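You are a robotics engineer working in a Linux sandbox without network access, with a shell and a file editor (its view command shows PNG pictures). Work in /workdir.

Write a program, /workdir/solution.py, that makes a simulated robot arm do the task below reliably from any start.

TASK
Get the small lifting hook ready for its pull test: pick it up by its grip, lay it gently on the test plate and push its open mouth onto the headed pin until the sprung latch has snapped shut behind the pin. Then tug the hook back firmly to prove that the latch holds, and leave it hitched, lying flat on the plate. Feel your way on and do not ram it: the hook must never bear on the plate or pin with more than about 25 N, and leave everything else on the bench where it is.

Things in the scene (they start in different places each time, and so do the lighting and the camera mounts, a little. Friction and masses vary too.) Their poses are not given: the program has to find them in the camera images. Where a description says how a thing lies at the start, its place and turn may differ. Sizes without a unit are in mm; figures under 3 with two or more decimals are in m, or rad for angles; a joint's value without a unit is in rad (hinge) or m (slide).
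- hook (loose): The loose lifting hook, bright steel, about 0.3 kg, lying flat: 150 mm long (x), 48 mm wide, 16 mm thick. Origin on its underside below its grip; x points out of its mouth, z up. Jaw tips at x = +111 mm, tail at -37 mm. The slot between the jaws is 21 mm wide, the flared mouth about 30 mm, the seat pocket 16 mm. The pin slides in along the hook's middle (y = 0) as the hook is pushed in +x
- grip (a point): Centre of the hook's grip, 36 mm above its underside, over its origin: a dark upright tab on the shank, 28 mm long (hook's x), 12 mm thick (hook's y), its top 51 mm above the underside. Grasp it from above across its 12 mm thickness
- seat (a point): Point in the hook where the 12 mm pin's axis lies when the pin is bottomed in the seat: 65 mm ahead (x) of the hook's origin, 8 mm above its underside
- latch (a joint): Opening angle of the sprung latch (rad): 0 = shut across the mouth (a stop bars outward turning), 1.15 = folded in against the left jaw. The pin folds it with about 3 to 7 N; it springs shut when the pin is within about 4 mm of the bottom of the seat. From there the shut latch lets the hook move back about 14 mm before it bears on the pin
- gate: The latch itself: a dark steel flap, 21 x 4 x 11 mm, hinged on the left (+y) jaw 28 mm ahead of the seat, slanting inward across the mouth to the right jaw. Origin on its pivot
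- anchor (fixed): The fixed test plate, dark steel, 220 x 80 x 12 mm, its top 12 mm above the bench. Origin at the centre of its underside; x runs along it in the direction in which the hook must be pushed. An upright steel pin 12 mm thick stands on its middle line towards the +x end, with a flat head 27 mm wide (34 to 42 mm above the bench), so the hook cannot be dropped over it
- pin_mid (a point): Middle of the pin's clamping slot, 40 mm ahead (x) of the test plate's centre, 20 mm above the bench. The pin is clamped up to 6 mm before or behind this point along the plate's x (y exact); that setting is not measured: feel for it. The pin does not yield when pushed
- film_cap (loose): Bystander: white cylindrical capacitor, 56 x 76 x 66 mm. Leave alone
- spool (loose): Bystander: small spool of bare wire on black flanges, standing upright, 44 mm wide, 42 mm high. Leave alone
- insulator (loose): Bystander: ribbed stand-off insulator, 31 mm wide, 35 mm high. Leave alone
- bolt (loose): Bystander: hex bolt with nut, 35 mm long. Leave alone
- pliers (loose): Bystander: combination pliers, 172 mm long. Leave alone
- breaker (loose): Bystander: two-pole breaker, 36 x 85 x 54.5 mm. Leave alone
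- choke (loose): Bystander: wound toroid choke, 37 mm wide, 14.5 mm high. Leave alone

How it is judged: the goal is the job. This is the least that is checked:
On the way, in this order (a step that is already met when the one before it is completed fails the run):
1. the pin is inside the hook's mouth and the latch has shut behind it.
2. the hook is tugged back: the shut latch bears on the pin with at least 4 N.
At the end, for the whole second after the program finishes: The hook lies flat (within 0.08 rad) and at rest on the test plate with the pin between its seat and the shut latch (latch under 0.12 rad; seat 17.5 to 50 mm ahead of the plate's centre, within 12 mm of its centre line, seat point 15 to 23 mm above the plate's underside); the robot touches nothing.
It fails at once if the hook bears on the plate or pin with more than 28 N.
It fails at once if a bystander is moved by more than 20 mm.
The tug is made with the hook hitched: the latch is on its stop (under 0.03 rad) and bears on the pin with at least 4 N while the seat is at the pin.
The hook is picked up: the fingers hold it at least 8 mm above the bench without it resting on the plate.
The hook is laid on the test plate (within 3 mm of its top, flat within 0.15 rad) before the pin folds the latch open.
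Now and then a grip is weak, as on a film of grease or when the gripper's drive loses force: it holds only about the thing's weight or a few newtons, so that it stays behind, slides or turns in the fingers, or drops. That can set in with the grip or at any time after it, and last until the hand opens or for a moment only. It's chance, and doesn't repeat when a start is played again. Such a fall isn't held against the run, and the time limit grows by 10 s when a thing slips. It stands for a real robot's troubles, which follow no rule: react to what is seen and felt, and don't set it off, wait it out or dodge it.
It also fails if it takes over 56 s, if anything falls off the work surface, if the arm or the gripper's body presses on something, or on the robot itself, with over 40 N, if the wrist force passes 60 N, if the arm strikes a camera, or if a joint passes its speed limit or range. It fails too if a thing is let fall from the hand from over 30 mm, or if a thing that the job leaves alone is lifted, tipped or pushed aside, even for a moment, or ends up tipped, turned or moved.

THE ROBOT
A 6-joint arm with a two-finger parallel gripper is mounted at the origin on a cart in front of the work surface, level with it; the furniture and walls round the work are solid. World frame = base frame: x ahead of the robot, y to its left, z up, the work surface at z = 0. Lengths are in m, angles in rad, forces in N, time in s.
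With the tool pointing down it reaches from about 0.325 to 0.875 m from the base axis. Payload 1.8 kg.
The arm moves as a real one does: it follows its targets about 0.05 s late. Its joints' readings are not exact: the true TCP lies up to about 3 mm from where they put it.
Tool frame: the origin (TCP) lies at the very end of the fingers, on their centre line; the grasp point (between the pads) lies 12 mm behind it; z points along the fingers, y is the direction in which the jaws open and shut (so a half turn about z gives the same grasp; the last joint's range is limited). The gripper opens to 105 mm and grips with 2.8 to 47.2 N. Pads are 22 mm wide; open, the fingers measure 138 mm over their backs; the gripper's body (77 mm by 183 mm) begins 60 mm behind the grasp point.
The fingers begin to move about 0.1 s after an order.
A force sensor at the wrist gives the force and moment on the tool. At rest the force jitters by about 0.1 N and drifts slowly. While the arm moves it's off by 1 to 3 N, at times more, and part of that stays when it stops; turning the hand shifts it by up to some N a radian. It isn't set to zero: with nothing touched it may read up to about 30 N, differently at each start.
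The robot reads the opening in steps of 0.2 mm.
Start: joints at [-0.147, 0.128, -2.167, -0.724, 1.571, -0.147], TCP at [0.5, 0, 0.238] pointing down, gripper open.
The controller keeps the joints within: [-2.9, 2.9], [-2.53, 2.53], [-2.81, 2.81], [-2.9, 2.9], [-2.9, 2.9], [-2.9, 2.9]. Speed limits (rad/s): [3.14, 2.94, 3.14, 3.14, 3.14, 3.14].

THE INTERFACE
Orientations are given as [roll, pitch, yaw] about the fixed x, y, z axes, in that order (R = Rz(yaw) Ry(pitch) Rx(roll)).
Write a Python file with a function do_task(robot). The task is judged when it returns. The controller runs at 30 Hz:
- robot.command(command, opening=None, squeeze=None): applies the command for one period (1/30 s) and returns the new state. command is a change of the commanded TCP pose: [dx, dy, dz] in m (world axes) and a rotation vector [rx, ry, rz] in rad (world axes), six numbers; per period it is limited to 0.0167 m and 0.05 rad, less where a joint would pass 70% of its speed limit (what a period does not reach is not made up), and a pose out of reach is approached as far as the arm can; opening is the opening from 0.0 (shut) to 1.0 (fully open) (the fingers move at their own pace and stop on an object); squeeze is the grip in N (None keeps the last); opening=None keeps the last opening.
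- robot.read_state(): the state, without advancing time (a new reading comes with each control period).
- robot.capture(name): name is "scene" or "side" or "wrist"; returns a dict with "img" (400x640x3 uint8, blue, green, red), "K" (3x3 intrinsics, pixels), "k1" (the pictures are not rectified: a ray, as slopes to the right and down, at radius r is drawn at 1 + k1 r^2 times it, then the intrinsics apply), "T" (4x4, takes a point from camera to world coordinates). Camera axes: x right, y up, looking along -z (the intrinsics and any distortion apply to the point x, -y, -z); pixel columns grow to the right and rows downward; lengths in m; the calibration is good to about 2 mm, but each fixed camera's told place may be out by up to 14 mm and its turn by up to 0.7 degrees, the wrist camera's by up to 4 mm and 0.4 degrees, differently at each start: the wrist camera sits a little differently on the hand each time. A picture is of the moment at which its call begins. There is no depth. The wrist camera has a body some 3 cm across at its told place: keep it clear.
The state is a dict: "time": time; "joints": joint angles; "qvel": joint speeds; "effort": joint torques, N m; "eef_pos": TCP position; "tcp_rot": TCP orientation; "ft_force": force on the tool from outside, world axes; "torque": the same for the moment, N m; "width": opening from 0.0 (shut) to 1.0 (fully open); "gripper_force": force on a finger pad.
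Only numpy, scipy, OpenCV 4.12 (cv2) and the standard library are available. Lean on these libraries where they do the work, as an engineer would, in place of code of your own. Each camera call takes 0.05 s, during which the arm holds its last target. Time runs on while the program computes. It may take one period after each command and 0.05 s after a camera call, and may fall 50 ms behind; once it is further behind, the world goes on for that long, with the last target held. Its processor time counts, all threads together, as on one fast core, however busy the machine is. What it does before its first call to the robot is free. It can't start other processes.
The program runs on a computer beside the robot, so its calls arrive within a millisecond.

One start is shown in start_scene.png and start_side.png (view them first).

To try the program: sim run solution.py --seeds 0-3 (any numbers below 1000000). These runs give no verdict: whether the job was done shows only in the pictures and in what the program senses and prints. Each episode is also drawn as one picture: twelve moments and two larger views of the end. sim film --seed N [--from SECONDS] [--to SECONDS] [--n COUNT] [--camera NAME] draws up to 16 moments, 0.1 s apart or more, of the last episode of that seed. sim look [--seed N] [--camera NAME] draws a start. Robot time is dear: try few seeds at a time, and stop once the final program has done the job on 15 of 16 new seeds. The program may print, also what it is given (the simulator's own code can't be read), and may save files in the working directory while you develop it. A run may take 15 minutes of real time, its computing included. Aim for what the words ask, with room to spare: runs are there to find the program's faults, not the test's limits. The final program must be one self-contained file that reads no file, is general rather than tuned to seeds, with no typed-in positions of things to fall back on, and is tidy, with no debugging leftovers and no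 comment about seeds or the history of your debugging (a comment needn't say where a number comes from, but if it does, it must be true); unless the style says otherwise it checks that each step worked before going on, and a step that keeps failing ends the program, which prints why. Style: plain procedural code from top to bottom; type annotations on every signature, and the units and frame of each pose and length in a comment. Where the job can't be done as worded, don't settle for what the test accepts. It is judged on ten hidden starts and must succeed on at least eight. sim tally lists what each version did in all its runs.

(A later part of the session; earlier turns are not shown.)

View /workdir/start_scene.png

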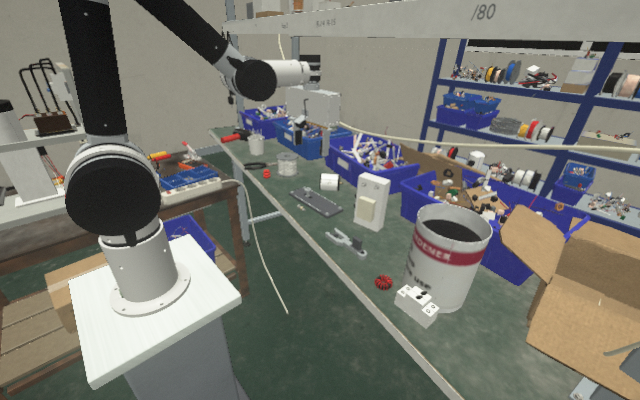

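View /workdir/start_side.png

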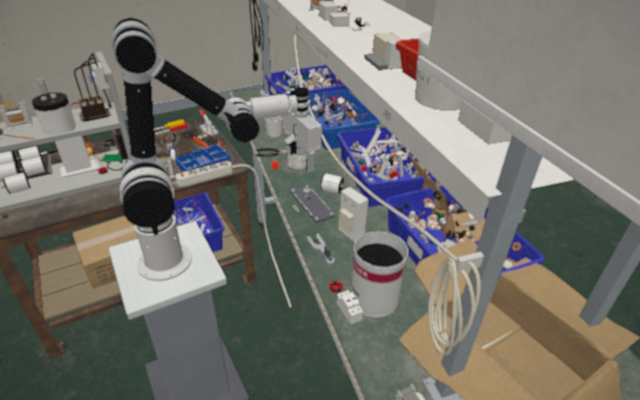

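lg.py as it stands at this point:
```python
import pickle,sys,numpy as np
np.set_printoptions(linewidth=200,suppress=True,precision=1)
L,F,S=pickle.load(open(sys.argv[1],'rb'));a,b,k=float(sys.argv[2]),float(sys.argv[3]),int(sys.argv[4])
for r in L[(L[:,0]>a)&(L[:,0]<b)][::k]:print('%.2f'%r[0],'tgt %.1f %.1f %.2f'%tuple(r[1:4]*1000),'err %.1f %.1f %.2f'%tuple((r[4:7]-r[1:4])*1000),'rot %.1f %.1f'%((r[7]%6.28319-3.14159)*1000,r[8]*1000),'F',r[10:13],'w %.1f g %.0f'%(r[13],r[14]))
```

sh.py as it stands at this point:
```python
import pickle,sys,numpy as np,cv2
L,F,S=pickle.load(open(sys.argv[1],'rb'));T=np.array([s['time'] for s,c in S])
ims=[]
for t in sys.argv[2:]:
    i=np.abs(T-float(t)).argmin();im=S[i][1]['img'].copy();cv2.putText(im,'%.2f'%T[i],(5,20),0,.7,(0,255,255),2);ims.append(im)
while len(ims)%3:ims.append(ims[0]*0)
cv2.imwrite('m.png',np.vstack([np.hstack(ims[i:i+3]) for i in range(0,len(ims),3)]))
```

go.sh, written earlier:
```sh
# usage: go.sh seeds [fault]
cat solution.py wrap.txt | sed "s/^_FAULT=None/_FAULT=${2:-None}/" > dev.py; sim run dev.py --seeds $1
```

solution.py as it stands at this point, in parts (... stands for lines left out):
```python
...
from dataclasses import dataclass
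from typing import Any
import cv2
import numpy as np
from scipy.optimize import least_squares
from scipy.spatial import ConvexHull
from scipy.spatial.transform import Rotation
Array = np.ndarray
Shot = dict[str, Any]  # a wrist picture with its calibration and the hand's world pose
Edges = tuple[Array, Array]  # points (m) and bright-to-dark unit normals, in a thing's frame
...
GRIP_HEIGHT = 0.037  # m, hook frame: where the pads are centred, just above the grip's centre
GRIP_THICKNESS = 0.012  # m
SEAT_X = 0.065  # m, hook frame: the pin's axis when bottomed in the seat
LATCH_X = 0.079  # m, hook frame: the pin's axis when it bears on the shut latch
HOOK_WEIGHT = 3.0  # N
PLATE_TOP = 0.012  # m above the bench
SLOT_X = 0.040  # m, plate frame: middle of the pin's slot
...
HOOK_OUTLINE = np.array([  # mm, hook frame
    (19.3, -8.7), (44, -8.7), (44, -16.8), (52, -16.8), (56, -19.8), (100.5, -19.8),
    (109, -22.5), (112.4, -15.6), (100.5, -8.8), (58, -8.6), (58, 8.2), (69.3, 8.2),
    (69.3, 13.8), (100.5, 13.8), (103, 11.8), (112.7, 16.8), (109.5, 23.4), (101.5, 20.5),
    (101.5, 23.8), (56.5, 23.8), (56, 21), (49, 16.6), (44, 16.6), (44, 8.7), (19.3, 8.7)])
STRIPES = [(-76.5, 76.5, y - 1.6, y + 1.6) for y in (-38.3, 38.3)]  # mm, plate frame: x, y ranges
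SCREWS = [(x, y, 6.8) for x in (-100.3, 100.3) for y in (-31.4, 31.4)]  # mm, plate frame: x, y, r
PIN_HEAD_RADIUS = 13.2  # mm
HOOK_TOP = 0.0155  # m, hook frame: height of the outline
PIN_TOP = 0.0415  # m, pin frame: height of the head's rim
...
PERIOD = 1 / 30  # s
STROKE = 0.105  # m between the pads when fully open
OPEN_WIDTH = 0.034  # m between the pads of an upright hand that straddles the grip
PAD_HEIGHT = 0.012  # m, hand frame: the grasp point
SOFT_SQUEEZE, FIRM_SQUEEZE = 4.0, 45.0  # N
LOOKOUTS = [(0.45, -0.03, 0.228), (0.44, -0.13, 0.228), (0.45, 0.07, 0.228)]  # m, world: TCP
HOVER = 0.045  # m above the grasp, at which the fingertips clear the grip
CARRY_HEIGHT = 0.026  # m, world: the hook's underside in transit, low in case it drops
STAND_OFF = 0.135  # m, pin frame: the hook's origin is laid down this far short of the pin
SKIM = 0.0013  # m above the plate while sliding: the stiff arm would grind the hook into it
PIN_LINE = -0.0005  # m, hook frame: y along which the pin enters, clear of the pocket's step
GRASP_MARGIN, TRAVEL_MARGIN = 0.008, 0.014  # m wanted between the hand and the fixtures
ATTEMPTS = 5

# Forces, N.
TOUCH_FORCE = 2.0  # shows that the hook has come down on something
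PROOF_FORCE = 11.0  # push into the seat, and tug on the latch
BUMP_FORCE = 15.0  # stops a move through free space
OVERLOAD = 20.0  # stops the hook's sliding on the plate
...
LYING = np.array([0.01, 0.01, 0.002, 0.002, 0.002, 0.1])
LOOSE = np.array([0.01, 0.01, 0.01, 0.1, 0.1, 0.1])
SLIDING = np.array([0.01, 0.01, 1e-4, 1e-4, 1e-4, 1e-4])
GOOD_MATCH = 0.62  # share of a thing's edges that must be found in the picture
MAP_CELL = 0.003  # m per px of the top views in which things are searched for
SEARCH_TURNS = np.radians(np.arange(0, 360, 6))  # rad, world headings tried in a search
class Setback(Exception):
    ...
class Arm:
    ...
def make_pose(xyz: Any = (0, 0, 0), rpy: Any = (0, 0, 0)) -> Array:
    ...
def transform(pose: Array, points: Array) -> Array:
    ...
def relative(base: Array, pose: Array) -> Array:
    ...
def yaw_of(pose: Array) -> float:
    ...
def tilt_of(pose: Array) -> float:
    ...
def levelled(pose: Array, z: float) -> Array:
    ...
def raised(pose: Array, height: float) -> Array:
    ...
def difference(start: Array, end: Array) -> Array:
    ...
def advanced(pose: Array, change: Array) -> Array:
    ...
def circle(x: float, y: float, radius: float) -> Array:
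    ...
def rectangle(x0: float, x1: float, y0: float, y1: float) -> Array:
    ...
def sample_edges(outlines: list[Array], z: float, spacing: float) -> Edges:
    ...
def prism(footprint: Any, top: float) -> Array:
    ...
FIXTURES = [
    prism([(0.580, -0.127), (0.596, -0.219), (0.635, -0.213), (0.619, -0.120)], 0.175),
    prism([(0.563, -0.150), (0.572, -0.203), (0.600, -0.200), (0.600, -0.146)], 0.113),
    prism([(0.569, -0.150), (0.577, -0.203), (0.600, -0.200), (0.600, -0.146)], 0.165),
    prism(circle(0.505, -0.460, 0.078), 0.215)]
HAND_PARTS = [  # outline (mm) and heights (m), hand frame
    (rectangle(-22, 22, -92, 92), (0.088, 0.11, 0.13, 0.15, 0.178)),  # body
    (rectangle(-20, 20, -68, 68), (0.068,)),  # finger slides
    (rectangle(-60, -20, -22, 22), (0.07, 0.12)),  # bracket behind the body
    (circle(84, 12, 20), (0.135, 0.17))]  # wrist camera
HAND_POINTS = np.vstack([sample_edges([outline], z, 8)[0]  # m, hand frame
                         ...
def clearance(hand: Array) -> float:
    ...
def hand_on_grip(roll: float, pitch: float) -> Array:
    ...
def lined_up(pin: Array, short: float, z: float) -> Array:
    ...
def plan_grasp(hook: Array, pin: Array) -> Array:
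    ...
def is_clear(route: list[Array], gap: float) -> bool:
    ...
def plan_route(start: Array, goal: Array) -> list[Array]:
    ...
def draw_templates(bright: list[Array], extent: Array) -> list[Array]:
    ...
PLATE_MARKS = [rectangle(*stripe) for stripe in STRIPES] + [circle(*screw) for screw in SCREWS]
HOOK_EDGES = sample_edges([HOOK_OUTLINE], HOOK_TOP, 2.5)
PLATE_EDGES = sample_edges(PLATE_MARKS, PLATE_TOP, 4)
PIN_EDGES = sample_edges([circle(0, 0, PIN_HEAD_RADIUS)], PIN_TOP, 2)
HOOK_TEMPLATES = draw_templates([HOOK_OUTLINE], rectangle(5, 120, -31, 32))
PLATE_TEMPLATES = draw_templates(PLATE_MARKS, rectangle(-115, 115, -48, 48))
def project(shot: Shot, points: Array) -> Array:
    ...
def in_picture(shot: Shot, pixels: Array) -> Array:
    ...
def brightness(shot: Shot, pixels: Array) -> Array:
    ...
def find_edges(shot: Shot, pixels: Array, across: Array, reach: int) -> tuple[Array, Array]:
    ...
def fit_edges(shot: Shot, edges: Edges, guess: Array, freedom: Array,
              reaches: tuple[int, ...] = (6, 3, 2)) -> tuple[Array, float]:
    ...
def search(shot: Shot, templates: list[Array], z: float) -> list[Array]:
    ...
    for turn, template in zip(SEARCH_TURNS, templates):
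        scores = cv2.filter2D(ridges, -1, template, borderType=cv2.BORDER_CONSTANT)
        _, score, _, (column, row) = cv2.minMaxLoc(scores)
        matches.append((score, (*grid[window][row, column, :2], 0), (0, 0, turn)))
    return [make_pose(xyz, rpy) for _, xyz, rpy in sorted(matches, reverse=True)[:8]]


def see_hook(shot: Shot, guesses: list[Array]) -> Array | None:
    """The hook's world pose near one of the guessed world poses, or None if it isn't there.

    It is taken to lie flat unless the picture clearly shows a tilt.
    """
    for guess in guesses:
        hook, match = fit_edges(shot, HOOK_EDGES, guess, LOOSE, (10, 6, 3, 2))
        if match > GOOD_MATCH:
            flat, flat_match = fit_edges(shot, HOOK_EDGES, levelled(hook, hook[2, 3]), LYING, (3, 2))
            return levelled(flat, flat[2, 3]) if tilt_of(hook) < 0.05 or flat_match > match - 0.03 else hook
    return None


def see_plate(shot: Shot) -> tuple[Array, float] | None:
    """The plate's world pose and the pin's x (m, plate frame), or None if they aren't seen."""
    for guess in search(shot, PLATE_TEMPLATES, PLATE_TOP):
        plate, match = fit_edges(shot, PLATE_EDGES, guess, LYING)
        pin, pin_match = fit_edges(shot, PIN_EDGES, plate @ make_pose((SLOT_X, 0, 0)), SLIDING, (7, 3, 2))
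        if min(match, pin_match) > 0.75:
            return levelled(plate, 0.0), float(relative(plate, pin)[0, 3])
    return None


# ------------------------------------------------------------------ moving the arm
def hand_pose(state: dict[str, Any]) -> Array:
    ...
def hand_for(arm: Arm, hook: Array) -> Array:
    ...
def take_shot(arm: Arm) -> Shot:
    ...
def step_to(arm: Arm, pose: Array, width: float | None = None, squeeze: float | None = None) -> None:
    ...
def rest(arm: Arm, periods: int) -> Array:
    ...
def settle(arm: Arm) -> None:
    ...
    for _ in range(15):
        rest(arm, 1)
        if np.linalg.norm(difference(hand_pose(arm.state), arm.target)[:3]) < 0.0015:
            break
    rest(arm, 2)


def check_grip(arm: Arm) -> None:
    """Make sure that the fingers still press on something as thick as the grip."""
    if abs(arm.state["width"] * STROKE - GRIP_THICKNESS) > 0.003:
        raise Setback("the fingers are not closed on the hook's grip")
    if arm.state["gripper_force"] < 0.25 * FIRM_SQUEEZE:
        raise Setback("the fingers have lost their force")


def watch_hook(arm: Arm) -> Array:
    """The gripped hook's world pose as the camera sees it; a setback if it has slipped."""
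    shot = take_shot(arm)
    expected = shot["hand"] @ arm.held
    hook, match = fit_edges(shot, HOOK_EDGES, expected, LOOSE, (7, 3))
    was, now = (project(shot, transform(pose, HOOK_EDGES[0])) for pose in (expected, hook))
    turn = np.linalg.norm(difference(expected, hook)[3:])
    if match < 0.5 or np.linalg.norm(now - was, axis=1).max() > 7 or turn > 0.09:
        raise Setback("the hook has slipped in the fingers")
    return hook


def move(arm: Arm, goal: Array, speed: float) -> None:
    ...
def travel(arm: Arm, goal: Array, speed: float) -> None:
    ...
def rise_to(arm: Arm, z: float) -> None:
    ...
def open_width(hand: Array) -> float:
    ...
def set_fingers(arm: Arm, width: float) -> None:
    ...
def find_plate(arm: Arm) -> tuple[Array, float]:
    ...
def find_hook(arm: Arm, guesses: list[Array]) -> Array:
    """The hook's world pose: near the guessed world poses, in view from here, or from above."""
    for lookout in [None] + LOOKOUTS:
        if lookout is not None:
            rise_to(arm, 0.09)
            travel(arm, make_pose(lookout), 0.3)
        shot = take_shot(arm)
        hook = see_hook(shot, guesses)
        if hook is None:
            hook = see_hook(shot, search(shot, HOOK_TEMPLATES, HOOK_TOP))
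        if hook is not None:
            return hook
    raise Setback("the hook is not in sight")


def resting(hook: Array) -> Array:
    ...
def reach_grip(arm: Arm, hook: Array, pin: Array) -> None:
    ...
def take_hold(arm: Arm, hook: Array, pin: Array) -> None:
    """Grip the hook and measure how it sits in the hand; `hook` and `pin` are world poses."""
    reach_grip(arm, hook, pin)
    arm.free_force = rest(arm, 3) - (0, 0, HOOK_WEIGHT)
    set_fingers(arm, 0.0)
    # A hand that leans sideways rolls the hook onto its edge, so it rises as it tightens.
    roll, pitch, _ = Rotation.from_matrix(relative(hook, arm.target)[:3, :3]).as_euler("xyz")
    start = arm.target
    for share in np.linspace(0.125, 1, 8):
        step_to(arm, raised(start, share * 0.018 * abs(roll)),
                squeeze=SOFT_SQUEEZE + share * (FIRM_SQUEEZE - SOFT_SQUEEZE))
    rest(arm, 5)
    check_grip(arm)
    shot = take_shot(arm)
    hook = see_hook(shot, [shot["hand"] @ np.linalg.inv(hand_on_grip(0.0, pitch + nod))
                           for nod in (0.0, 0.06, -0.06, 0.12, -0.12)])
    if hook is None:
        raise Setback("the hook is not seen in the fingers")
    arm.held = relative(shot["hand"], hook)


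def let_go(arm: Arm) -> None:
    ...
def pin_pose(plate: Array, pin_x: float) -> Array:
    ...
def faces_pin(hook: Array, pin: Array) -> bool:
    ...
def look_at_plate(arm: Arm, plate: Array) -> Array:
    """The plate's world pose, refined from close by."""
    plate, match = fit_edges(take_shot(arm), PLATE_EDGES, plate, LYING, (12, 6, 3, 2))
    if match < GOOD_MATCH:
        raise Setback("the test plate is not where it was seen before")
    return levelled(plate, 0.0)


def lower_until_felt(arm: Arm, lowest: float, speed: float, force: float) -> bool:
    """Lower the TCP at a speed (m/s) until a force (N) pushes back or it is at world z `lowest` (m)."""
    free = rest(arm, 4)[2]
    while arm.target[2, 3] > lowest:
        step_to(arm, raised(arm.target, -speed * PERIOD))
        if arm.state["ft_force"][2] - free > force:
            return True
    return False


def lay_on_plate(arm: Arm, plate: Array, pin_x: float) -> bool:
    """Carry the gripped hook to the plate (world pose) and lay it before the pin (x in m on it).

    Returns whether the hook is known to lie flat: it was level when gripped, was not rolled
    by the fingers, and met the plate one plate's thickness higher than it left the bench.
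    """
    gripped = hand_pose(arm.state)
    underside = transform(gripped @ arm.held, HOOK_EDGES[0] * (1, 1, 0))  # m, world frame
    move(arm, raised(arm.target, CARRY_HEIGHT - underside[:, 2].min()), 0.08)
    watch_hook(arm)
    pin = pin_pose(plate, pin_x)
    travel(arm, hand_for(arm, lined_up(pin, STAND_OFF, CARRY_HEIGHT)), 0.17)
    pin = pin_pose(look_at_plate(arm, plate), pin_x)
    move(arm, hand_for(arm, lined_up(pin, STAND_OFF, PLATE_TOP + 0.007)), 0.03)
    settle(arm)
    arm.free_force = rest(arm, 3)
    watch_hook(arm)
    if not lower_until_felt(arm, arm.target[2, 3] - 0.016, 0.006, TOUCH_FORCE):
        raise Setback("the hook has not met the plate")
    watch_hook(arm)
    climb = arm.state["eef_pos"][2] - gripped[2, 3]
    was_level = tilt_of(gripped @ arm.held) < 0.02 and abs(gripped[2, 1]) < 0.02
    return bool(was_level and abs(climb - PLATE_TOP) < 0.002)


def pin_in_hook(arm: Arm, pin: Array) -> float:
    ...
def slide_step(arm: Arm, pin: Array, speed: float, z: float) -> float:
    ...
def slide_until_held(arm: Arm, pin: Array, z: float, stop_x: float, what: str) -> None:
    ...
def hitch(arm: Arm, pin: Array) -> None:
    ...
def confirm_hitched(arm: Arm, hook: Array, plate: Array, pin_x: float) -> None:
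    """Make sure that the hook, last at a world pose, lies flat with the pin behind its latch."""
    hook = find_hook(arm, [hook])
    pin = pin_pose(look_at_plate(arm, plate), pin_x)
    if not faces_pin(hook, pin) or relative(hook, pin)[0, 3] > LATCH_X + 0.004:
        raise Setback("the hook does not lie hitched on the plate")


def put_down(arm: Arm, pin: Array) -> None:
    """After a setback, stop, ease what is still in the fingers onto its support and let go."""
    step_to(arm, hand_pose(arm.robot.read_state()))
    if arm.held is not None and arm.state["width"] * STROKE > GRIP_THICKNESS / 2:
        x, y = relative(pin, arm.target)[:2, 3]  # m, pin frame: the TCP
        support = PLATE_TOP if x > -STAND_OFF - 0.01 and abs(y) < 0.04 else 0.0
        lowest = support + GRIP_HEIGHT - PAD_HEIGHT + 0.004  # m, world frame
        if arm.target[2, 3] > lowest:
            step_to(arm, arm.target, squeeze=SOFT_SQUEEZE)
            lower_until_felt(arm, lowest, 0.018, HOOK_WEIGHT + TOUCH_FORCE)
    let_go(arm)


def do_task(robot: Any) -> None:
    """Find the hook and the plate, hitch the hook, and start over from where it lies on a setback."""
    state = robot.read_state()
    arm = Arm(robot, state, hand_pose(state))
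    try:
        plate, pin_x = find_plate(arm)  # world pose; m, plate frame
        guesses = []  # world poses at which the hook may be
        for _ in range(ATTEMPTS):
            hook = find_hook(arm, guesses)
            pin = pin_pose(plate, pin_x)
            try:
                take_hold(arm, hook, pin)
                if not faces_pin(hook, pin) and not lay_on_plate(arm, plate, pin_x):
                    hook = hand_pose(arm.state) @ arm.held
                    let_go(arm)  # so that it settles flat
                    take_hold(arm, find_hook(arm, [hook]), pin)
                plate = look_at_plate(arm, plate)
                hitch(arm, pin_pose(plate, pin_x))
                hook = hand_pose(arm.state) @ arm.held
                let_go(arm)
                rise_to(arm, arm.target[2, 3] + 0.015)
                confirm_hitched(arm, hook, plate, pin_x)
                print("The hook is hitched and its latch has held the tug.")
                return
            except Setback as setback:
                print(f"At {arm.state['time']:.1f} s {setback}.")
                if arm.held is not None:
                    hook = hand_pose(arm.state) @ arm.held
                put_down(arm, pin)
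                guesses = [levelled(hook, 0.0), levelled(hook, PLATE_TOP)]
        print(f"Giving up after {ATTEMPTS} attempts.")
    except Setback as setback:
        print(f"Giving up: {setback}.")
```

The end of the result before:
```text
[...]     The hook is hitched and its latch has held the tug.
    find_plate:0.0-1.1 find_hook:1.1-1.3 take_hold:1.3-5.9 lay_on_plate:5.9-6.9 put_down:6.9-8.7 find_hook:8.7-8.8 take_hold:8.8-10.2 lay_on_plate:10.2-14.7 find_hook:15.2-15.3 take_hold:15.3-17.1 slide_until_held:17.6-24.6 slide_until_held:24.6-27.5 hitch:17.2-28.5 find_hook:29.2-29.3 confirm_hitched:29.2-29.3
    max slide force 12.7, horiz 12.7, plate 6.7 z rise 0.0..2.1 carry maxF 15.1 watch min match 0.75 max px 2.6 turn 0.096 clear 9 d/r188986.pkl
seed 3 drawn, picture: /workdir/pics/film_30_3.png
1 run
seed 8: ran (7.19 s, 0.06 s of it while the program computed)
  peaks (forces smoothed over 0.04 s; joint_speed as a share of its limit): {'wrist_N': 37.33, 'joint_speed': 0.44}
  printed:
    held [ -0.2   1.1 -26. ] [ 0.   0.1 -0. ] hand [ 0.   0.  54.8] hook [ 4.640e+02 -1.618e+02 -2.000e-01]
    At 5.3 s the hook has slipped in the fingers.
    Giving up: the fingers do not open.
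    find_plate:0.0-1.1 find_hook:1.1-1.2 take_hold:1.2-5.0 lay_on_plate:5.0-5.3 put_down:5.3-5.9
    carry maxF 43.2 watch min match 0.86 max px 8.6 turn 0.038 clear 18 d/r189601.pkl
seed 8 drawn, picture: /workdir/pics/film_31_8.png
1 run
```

```bash
cd /workdir; python3 lg.py d/r189601.pkl 4.3 7 1; python3 sh.py d/r189601.pkl 4.9 5.1 5.3;python3 lg.py d/r188986.pkl 6.7 8.9 2
```

View /workdir/m.png

```text
4.31 tgt 465.5 -161.9 25.00 err 0.1 0.2 -0.40 rot 2.0 -1.8 F [0.3 0.  3.1] w 27.6 g 0
4.34 tgt 465.5 -161.9 25.00 err 0.1 0.2 -0.40 rot 1.9 -1.8 F [0.3 0.1 2.8] w 22.2 g 0
4.38 tgt 465.5 -161.9 25.00 err 0.1 0.2 -0.41 rot 2.0 -1.8 F [ 0.2 -0.2  2.8] w 16.4 g 0
4.41 tgt 465.5 -161.9 25.00 err 0.1 0.2 -0.37 rot 1.8 -1.8 F [ 1.7 -0.1  2.6] w 12.1 g 4
4.44 tgt 465.5 -161.9 25.00 err 0.1 0.2 -0.37 rot 1.9 -1.8 F [ 0.1 -0.2  4.2] w 11.9 g 4
4.47 tgt 465.5 -161.9 25.00 err 0.1 0.2 -0.38 rot 1.9 -1.8 F [0.1 0.1 3.8] w 11.9 g 4
4.51 tgt 465.5 -161.9 25.00 err 0.1 0.2 -0.38 rot 1.9 -1.8 F [ 0.5 -0.3  3.5] w 11.9 g 9
4.54 tgt 465.5 -161.9 25.00 err 0.1 0.2 -0.37 rot 1.9 -1.8 F [ 0.7 -0.3  3.1] w 11.9 g 14
4.58 tgt 465.5 -161.9 25.00 err 0.2 0.2 -0.36 rot 1.8 -1.8 F [ 0.7 -0.2  3. ] w 11.9 g 19
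4.61 tgt 465.5 -161.9 25.00 err 0.1 0.2 -0.36 rot 1.9 -1.8 F [ 0.7 -0.6  2.5] w 11.9 g 17
4.64 tgt 465.5 -161.9 25.00 err 0.1 0.2 -0.27 rot 1.8 -1.8 F [0.3 0.  1.1] w 11.9 g 17
4.67 tgt 465.5 -161.9 25.00 err 0.2 0.2 -0.09 rot 1.4 -1.9 F [-0.1  0.3  1.4] w 11.9 g 16
4.71 tgt 465.5 -161.9 25.00 err 0.3 0.1 0.12 rot 1.0 -1.9 F [-0.   0.3  1.4] w 11.9 g 16
4.74 tgt 465.5 -161.9 25.00 err 0.4 0.1 0.32 rot 0.6 -2.0 F [-0.   0.2  1. ] w 11.9 g 16
4.78 tgt 465.5 -161.9 25.00 err 0.5 0.0 0.50 rot 0.2 -2.0 F [0.  0.4 1.1] w 11.9 g 16
4.81 tgt 465.5 -161.9 25.00 err 0.6 -0.0 0.64 rot -0.1 -2.1 F [-0.   0.3  1.2] w 11.9 g 16
4.84 tgt 465.5 -161.9 25.00 err 0.6 -0.1 0.75 rot -0.3 -2.1 F [0.  0.6 1.2] w 11.9 g 16
4.88 tgt 465.5 -161.9 25.00 err 0.6 -0.1 0.83 rot -0.5 -2.1 F [-0.2  0.3  1.4] w 11.9 g 16
4.91 tgt 465.5 -161.9 25.00 err 0.7 -0.1 0.89 rot -0.6 -2.1 F [0.  0.2 1.3] w 11.9 g 16
4.99 tgt 465.5 -161.9 25.00 err 0.7 -0.1 0.97 rot -0.8 -2.1 F [-0.3  0.2  1.3] w 11.9 g 16
5.03 tgt 465.5 -161.9 25.35 err 0.8 -0.1 0.81 rot -1.1 -2.2 F [-0.2  0.1  0.8] w 11.9 g 16
5.06 tgt 465.5 -161.9 26.32 err 1.1 -0.3 0.53 rot -2.5 -2.4 F [-0.4  0.3  0.5] w 11.9 g 16
5.09 tgt 465.5 -161.9 27.83 err 1.6 -0.6 0.41 rot -4.7 -2.7 F [0.1 0.  1.4] w 11.9 g 16
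5.17 tgt 465.5 -161.9 29.76 err 2.4 -1.0 2.60 rot -7.0 -3.0 F [ 0.8 -0.8  1.6] w 11.9 g 16
5.21 tgt 465.5 -161.9 35.83 err 2.0 -0.8 -1.75 rot -3.7 -2.6 F [ 0.2 -0.4 -0.2] w 11.9 g 16
5.24 tgt 465.5 -161.9 38.48 err 2.1 -0.8 -1.29 rot -2.8 -2.4 F [-0.6  0.8  0.1] w 11.9 g 16
5.28 tgt 465.5 -161.9 41.12 err 2.9 -1.2 0.20 rot -5.6 -2.8 F [-0.4  1.   0.7] w 11.7 g 16
5.36 tgt 465.5 -161.9 43.65 err 5.5 -2.5 6.67 rot -17.2 -4.9 F [-1.7  0.1  3.1] w 10.3 g 15
5.39 tgt 469.9 -164.0 47.41 err 2.0 -0.5 4.57 rot -20.4 -6.8 F [ 0.5 -0.4  3.8] w 5.6 g 0
5.42 tgt 469.9 -164.0 47.41 err 2.1 -0.5 4.89 rot -20.9 -7.2 F [0.2 0.1 3.2] w 2.8 g 0
5.46 tgt 469.9 -164.0 47.41 err 2.1 -0.5 4.86 rot -20.9 -7.2 F [0.1 0.2 3. ] w 1.3 g 0
5.49 tgt 469.9 -164.0 47.41 err 2.1 -0.5 4.85 rot -20.8 -7.2 F [0.1 0.1 2.8] w 0.7 g 0
5.53 tgt 469.9 -164.0 47.41 err 2.1 -0.5 4.87 rot -20.9 -7.2 F [ 0.4 -0.4  3.1] w 0.5 g 0
5.56 tgt 469.9 -164.0 47.41 err 2.1 -0.5 4.81 rot -20.8 -7.2 F [0.2 0.  3.3] w 0.5 g 0
5.59 tgt 469.9 -164.0 46.81 err 1.9 -0.4 4.94 rot -19.8 -7.0 F [ 0.2 -0.1  3.3] w 0.5 g 0
5.62 tgt 469.9 -164.0 46.21 err 1.9 -0.4 4.97 rot -19.3 -6.9 F [-1.7  0.7 22.6] w 0.5 g 10
5.66 tgt 469.9 -164.0 45.61 err 2.4 -0.8 5.50 rot -21.6 -6.9 F [-9.2  0.1 37.2] w 0.5 g 17
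5.69 tgt 469.9 -164.0 45.61 err 2.8 -1.1 5.52 rot -23.5 -6.8 F [-12.1  -0.7  41.4] w 0.5 g 19
5.72 tgt 469.9 -164.0 45.61 err 3.0 -1.1 5.50 rot -24.1 -7.2 F [-9.7  1.4 40. ] w 0.5 g 19
5.76 tgt 469.9 -164.0 45.61 err 3.0 -1.1 5.52 rot -24.2 -7.2 F [-9.9  1.  39.1] w 0.5 g 18
5.79 tgt 469.9 -164.0 45.61 err 3.0 -1.1 5.51 rot -24.2 -7.2 F [-9.7  1.1 38.7] w 0.5 g 18
5.83 tgt 469.9 -164.0 45.61 err 3.0 -1.1 5.52 rot -24.2 -7.2 F [-9.7  1.1 38.8] w 0.5 g 18
5.86 tgt 469.9 -164.0 45.61 err 3.0 -1.1 5.53 rot -24.2 -7.2 F [-9.7  1.1 38.8] w 0.5 g 18
5.89 tgt 469.9 -164.0 45.61 err 3.0 -1.1 5.51 rot -24.1 -7.2 F [-9.8  1.  38.9] w 0.5 g 18
6.76 tgt 474.8 -182.3 47.48 err 0.0 2.8 1.40 rot -104.3 -4.6 F [ 1.1 -3.2 -2.2] w 11.7 g 45
6.83 tgt 470.9 -163.2 47.65 err 1.9 -3.9 2.59 rot -108.7 -1.1 F [-0.1  0.5 -0.2] w 11.7 g 45
6.94 tgt 468.7 -152.3 47.75 err 0.1 3.0 1.06 rot -104.4 -5.3 F [-1.1  2.7 -2.4] w 11.7 g 45
7.01 tgt 469.3 -151.6 49.29 err -0.3 2.5 -0.44 rot -104.4 -5.2 F [-1.3  0.9 -0.6] w 11.9 g 4
7.08 tgt 469.3 -151.6 49.29 err -0.5 2.7 -0.66 rot -103.7 -5.9 F [1.3 2.3 0.1] w 11.9 g 4
7.14 tgt 469.3 -151.6 49.29 err -0.7 2.7 -0.98 rot -102.5 -6.7 F [ 0.  -0.5  0.9] w 11.9 g 4
7.21 tgt 469.3 -151.6 48.09 err -0.7 2.7 0.25 rot -102.5 -6.7 F [ 0.1 -0.1  1.4] w 11.9 g 4
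7.28 tgt 469.3 -151.6 46.89 err -0.7 2.9 1.34 rot -102.7 -7.4 F [-0.  -0.5  1.5] w 11.9 g 45
7.34 tgt 469.3 -151.6 45.69 err -0.8 3.0 1.48 rot -101.5 -8.5 F [-0.1 -0.6  1.3] w 11.9 g 45
7.41 tgt 469.3 -151.6 44.49 err -0.2 2.7 1.59 rot -102.6 -7.8 F [-0.2 -0.2  1.2] w 11.9 g 45
7.47 tgt 469.3 -151.6 43.29 err 0.1 2.0 1.34 rot -103.4 -7.2 F [ 0.  -0.2  1.4] w 11.9 g 45
7.54 tgt 469.3 -151.6 42.09 err 0.1 1.4 0.96 rot -103.7 -7.4 F [ 0.1 -0.6  1.5] w 11.9 g 45
7.61 tgt 469.3 -151.6 40.89 err 0.1 0.9 0.77 rot -104.2 -7.6 F [-0.1 -0.4  1.5] w 11.9 g 45
7.67 tgt 469.3 -151.6 39.69 err 0.2 0.5 0.75 rot -104.6 -7.4 F [-0.  -0.5  1.6] w 11.9 g 45
7.74 tgt 469.3 -151.6 38.49 err 0.3 0.3 0.82 rot -105.0 -7.1 F [ 0.1 -0.6  1.5] w 11.9 g 45
7.81 tgt 469.3 -151.6 37.29 err 0.4 0.1 0.92 rot -105.4 -6.9 F [-0.3 -0.8  1.6] w 11.9 g 45
7.88 tgt 469.3 -151.6 36.09 err 0.4 -0.0 0.97 rot -105.6 -6.7 F [ 0.1 -0.6  1.8] w 11.9 g 45
7.94 tgt 469.3 -151.6 34.89 err 0.5 -0.1 1.01 rot -105.8 -6.6 F [-0.2 -0.4  1.7] w 11.9 g 45
8.01 tgt 469.3 -151.6 33.69 err 0.5 -0.1 1.03 rot -105.9 -6.5 F [ 0.1 -0.5  1.5] w 11.9 g 45
8.07 tgt 469.3 -151.6 32.49 err 0.5 -0.1 1.01 rot -106.0 -6.5 F [ 0.3 -0.5  1.6] w 11.9 g 45
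8.14 tgt 469.3 -151.6 31.29 err 0.5 -0.1 1.02 rot -106.0 -6.5 F [-0.  -0.4  1.7] w 11.9 g 45
8.21 tgt 469.3 -151.6 30.09 err 0.5 -0.1 1.03 rot -106.1 -6.4 F [-0.3 -0.7  1.2] w 11.9 g 45
8.28 tgt 469.3 -151.6 28.89 err 0.5 -0.1 1.03 rot -106.0 -6.5 F [-0.1 -0.3  1.7] w 11.9 g 4
8.34 tgt 469.3 -151.6 28.89 err 0.3 0.0 0.12 rot -104.9 -7.2 F [ 0.1 -0.4  1.2] w 11.9 g 4
8.41 tgt 469.3 -151.6 28.89 err 0.3 0.2 0.13 rot -105.3 -7.7 F [-0.  -0.3  2.8] w 18.4 g 0
8.47 tgt 469.3 -151.6 28.89 err 0.4 0.2 0.14 rot -105.4 -7.7 F [ 0.  -0.2  3.2] w 29.6 g 0
8.54 tgt 469.3 -151.6 28.89 err 0.4 0.2 0.14 rot -105.3 -7.8 F [-0.1 -0.2  3.1] w 35.7 g 0
8.61 tgt 469.3 -151.6 28.89 err 0.4 0.2 0.13 rot -105.3 -7.7 F [-0.  -0.2  2.8] w 37.2 g 0
8.68 tgt 469.3 -151.6 28.89 err 0.4 0.2 0.13 rot -105.3 -7.8 F [-0.   0.1  2.9] w 37.6 g 0
8.79 tgt 469.3 -151.6 28.89 err 0.3 0.2 0.13 rot -105.3 -7.7 F [0.1 0.1 3. ] w 37.7 g 0
8.86 tgt 469.3 -151.6 28.76 err 0.4 0.2 0.28 rot -105.4 -7.7 F [-0.  -0.2  2.4] w 37.7 g 0
```

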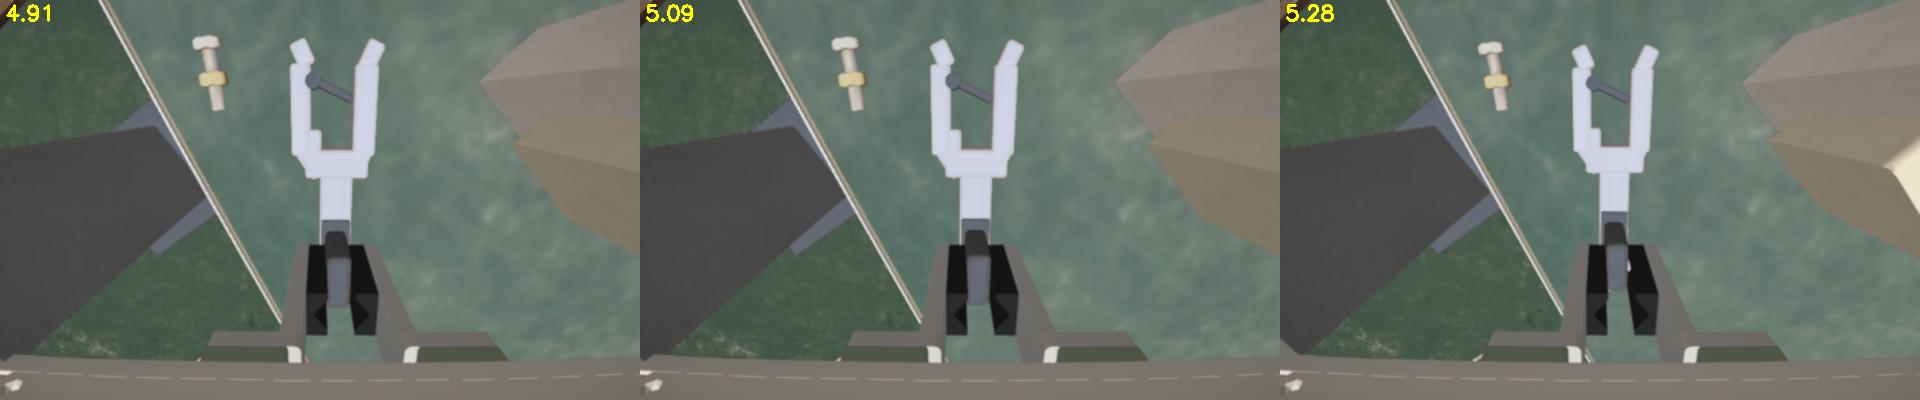

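```bash
cd /workdir; python3 - <<'E'
s=open('solution.py').read()
def rep(a,b,n=1):
    global s
    assert s.count(a)>=1,a
    s=s.replace(a,b)
def cut(a,b,new):
    global s
    i=s.index(a);j=s.index(b,i);s=s[:i]+new+s[j:]
cut('def see_hook','def see_plate','''def see_hook(shot: Shot, guesses: list[Array]) -> Array | None:
    """The hook's world pose near one of the guessed world poses, or None if it isn't there.

    It is taken to lie flat unless the picture clearly shows a tilt.
    """
    hook, match = None, GOOD_MATCH
    for guess in guesses:
        pose, share = fit_edges(shot, HOOK_EDGES, guess, LOOSE, (10, 6, 3, 2))
        if share > match:
            hook, match = pose, share
        if match > 0.85:
            break
    if hook is None:
        return None
    flat, flat_match = fit_edges(shot, HOOK_EDGES, levelled(hook, hook[2, 3]), LYING, (3, 2))
    return levelled(flat, flat[2, 3]) if tilt_of(hook) < 0.05 or flat_match > match - 0.03 else hook


''')
rep('''        hook = see_hook(shot, guesses)
        if hook is None:
            hook = see_hook(shot, search(shot, HOOK_TEMPLATES, HOOK_TOP))
''','''        hook = see_hook(shot, guesses + search(shot, HOOK_TEMPLATES, HOOK_TOP))
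''')
rep('''    arm.held = relative(shot["hand"], hook)
''','''    if abs(relative(shot["hand"], hook)[2, 1]) > 0.03:  # it cannot be flat: the pads set its roll
        hook, _ = fit_edges(shot, HOOK_EDGES, hook, LOOSE)
    arm.held = relative(shot["hand"], hook)
''')
rep('''    turn = np.linalg.norm(difference(expected, hook)[3:])
    if match < 0.5 or np.linalg.norm(now - was, axis=1).max() > 7 or turn > 0.09:''','''    nod = abs(relative(expected, hook)[2, 0])  # rad
    if match < 0.5 or np.linalg.norm(now - was, axis=1).max() > 6 or nod > 0.06:''')
rep('''def check_grip(''','''def grip_in_fingers(arm: Arm) -> bool:
    """Whether the fingers are closed on something as thick as the hook's grip."""
    return abs(arm.state["width"] * STROKE - GRIP_THICKNESS) < 0.002


def check_grip(''')
rep('''still press on something as thick as the grip."""
    if abs(arm.state["width"] * STROKE - GRIP_THICKNESS) > 0.003:''','''still press firmly on the grip."""
    if not grip_in_fingers(arm):''')
rep("< 0.25 * FIRM_SQUEEZE","< 0.7 * FIRM_SQUEEZE")
rep("underside[:, 2].min()), 0.08)","underside[:, 2].min()), 0.05)")
rep("ATTEMPTS = 5","ATTEMPTS = 6")
cut('def lower_until_felt','def lay_on_plate','''def lower_until_felt(arm: Arm, depth: float, speed: float, force: float) -> bool:
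    """Lower the hook by up to a depth (m) at a speed (m/s); True if a force (N) stopped it."""
    free = rest(arm, 4)[2]  # N, world z
    for _ in range(int(depth / speed / PERIOD)):
        if not grip_in_fingers(arm):
            break
        step_to(arm, raised(arm.target, -speed * PERIOD))
        if arm.state["ft_force"][2] - free > force:
            return True
    return False


''')
rep("lower_until_felt(arm, arm.target[2, 3] - 0.016, 0.006","lower_until_felt(arm, 0.016, 0.006")
cut('def put_down','def do_task','''def slipped_poses(hook: Array) -> list[Array]:
    """World poses that a hook may take from a world pose: fallen, or turned about its grip."""
    grip = make_pose((0, 0, GRIP_HEIGHT))  # hook frame
    turned = [hook @ grip @ make_pose(rpy=(0, nod, 0)) @ np.linalg.inv(grip) for nod in (0, 0.12, 0.25)]
    return [levelled(hook, 0.0), levelled(hook, PLATE_TOP)] + turned


def put_down(arm: Arm, guesses: list[Array], pin: Array) -> None:
    """After a setback: stop, lower the hook loosely if it is still aloft, and let go.

    `guesses` are world poses at which the hook may be, and `pin` is the pin's world pose.
    """
    step_to(arm, hand_pose(arm.robot.read_state()), squeeze=SOFT_SQUEEZE)
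    rest(arm, 6)
    hook = see_hook(take_shot(arm), guesses) if grip_in_fingers(arm) else None
    if hook is not None:
        x, y = relative(pin, hook)[:2, 3]  # m, pin frame
        support = PLATE_TOP if x > -STAND_OFF - 0.02 and abs(y) < 0.04 else 0.0  # m, world z
        if lower_until_felt(arm, hook[2, 3] - support - 0.005, 0.018, HOOK_WEIGHT + TOUCH_FORCE):
            step_to(arm, raised(arm.target, 0.002))
    let_go(arm)


''')
rep('''                put_down(arm, pin)
                guesses = [levelled(hook, 0.0), levelled(hook, PLATE_TOP)]
''','''                guesses = slipped_poses(hook)
                put_down(arm, guesses, pin)
''')
open('solution.py','w').write(s)
w=open('wrap.txt').read().replace("np.linalg.norm(difference(guess,p)[3:])","abs(relative(guess,p)[2,0])")
w=w.replace("        if _FAULT and not s.done:","        if _FAULT and not s.done and (s.t0 is not None or s.phase==_FAULT[0]):")
w=w.replace("st={**st,'gripper_force':45.0}","st={**st,'gripper_force':45.0,'width':min(st['width'],0.0119/0.105) if kind=='drop' else st['width']}")
open('wrap.txt','w').write(w)
E
sh go.sh 8 "('lay_on_plate',0.0,'drop',0.7)"; sh go.sh 11 "('lay_on_plate',1.9,'drop',0.4)";sh go.sh 4 "('slide_until_held',4.6,'weak',99)"; sh go.sh 5 "('lay_on_plate',2.2,'weak',99)"
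```

```text
seed 8: ran (27.0 s, 0.22 s of it while the program computed)
  peaks (forces smoothed over 0.04 s; joint_speed as a share of its limit): {'wrist_N': 13.02, 'joint_speed': 0.44}
  printed:
    held [ -0.1   1.1 -24.8] [ 0.   0.1 -0.2] hand [ 0.   0.  54.8] hook [ 464.  -161.9   -0.5]
    At 5.3 s the hook has slipped in the fingers.
    held [ -0.7   1.1 -26. ] [ 0.   0.1 -0.1] hand [ 0.   0.  56.4] hook [ 4.682e+02 -1.639e+02 -3.000e-01]
    flat True
    the seat pin in hook [63.7  0.5] F [-12.9   1.    3.5]
    the latch pin in hook [79. -0.] F [11.3 -3.1 -1.3]
    The hook is hitched and its latch has held the tug.
    find_plate:0.0-1.2 find_hook:1.2-1.2 take_hold:1.2-5.0 lay_on_plate:5.0-5.4 put_down:5.4-6.2 find_hook:6.2-6.2 take_hold:6.2-8.0 lay_on_plate:8.0-13.6 slide_until_held:14.0-21.1 slide_until_held:21.1-23.8 hitch:13.6-24.8 find_hook:25.5-25.6 confirm_hitched:25.5-25.6
    max slide force 13.7, horiz 13.3, plate 8.5 z rise -0.0..2.3 carry maxF 5.7 watch min match 0.75 max px 8.7 turn 0.019 clear 15 d/r191741.pkl
seed 8 drawn, picture: /workdir/pics/film_32_8.png
1 run
seed 11: ran (31.18 s, 0.42 s of it while the program computed)
  peaks (forces smoothed over 0.04 s; joint_speed as a share of its limit): {'wrist_N': 12.66, 'joint_speed': 0.44}
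  printed:
    held [ -0.   -1.6 -26.6] [0.  0.1 0.3] hand [ 0.   0.  73.1] hook [ 466.6 -216.     0.7]
    At 7.6 s the hook has slipped in the fingers.
    held [  0.3  -1.8 -25.8] [-0.8 -0.2  0.1] hand [ 1.  -5.1 85.2] hook [ 444.3 -105.9    2.5]
    flat False
    held [ -1.3  -1.7 -27.7] [0.  0.1 0.2] hand [ 0.   0.  80.7] hook [507.7 -30.5  10. ]
    the seat pin in hook [65.5  0.6] F [-12.5   0.5   3.1]
    the latch pin in hook [81.   0.6] F [10.3 -4.6 -1.6]
    The hook is hitched and its latch has held the tug.
    find_plate:0.0-1.2 find_hook:1.2-1.3 take_hold:1.3-5.4 lay_on_plate:5.4-7.6 put_down:7.6-8.5 find_hook:8.5-8.7 take_hold:8.7-11.9 lay_on_plate:11.9-15.9 find_hook:16.3-16.3 take_hold:16.3-17.7 slide_until_held:18.4-25.1 slide_until_held:25.1-28.0 hitch:17.8-28.9 find_hook:29.6-29.7 confirm_hitched:29.6-29.8
    max slide force 13.1, horiz 12.8, plate 5.0 z rise 0.3..2.6 carry maxF 11.0 watch min match 0.78 max px 19.3 turn 0.092 clear 16 d/r193733.pkl
seed 11 drawn, picture: /workdir/pics/film_33_11.png
1 run
seed 4: ran (37.33 s, 0.71 s of it while the program computed)
  peaks (forces smoothed over 0.04 s; joint_speed as a share of its limit): {'wrist_N': 22.44, 'joint_speed': 0.46}
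  printed:
    held [ -0.4  -0.3 -29.1] [0.  0.1 0.3] hand [ 0.   0.  73.4] hook [ 442.  -231.6   -4. ]
    flat True
    At 17.8 s the hook has slipped in the fingers.
    held [  0.1  -0.2 -30.6] [0.1 0.1 0.8] hand [-0.  -0.  81.4] hook [543.3 135.5   8.2]
    At 21.4 s the hook bears too hard on the plate or pin.
    held [ -0.1  -0.2 -30. ] [0.1 0.1 0.8] hand [ 0.   0.  82.4] hook [544.7 135.6   8. ]
    At 25.7 s the hook bears too hard on the plate or pin.
    At 28.0 s the fingers have lost their force.
    held [  0.4  -0.2 -31.2] [0.1 0.2 1.2] hand [ 0.   0.  83.7] hook [546.3 134.9   8. ]
    At 31.6 s the hook bears too hard on the plate or pin.
    held [  0.4  -0.1 -30.2] [0.1 0.1 0.9] hand [ 0.   0.  83.1] hook [545.5 134.8   8.2]
    At 35.1 s the hand or the hook has bumped into something.
    Giving up after 6 attempts.
    find_plate:0.0-1.2 find_hook:1.2-1.3 take_hold:1.3-5.5 lay_on_plate:5.5-12.7 slide_until_held:13.1-17.8 hitch:12.7-17.8 put_down:17.8-18.6 find_hook:18.6-18.8 take_hold:18.8-20.6 slide_until_held:21.1-21.4 hitch:20.7-21.4 put_down:21.4-22.2 find_hook:22.2-22.4 take_hold:22.4-24.2 slide_until_held:24.9-25.7 hitch:24.3-25.7 put_down:25.7-26.5 find_hook:26.5-26.7 take_hold:26.7-28.0 put_down:28.0-28.8 find_hook:28.8-28.9 take_hold:28.9-30.7 slide_until_held:31.7-31.7 hitch:30.8-31.7 put_down:31.7-32.5 find_hook:32.5-32.6 take_hold:32.6-34.5 hitch:34.5-35.1 put_down:35.1-36.0
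    max slide force 25.4, horiz 11.3, plate 23.9 z rise 0.5..3.1 carry maxF 17.2 watch min match 0.71 max px 10.8 turn 0.020 clear 18 d/r196599.pkl
seed 4 drawn, picture: /workdir/pics/film_34_4.png
1 run
seed 5: ran (29.04 s, 0.28 s of it while the program computed)
  peaks (forces smoothed over 0.04 s; joint_speed as a share of its limit): {'wrist_N': 12.58, 'joint_speed': 0.32}
  printed:
    held [ -0.3  -1.2 -27.2] [-0.   0.1  0. ] hand [ 0.   0.  30.4] hook [ 456.8 -275.8   -1.8]
    At 7.6 s the hook has slipped in the fingers.
    held [ -0.2  -1.2 -27.5] [0.  0.1 0. ] hand [ 0.   0.  63.5] hook [ 460.1 -113.9   -3.1]
    flat True
    the seat pin in hook [64.   0.5] F [-11.5   0.9   2. ]
    the latch pin in hook [79.8  1.2] F [11.5 -3.5 -1. ]
    The hook is hitched and its latch has held the tug.
    find_plate:0.0-1.1 find_hook:1.1-1.3 take_hold:1.3-5.2 lay_on_plate:5.2-7.7 put_down:7.7-9.4 find_hook:9.4-9.4 take_hold:9.4-10.8 lay_on_plate:10.8-15.8 slide_until_held:16.2-23.0 slide_until_held:23.0-25.9 hitch:15.8-26.9 find_hook:27.6-27.6 confirm_hitched:27.6-27.7
    max slide force 12.2, horiz 12.1, plate 10.7 z rise 0.2..3.3 carry maxF 7.3 watch min match 0.73 max px 32.7 turn 0.187 clear 11 d/r198562.pkl
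seed 5 drawn, picture: /workdir/pics/film_35_5.png
1 run
```

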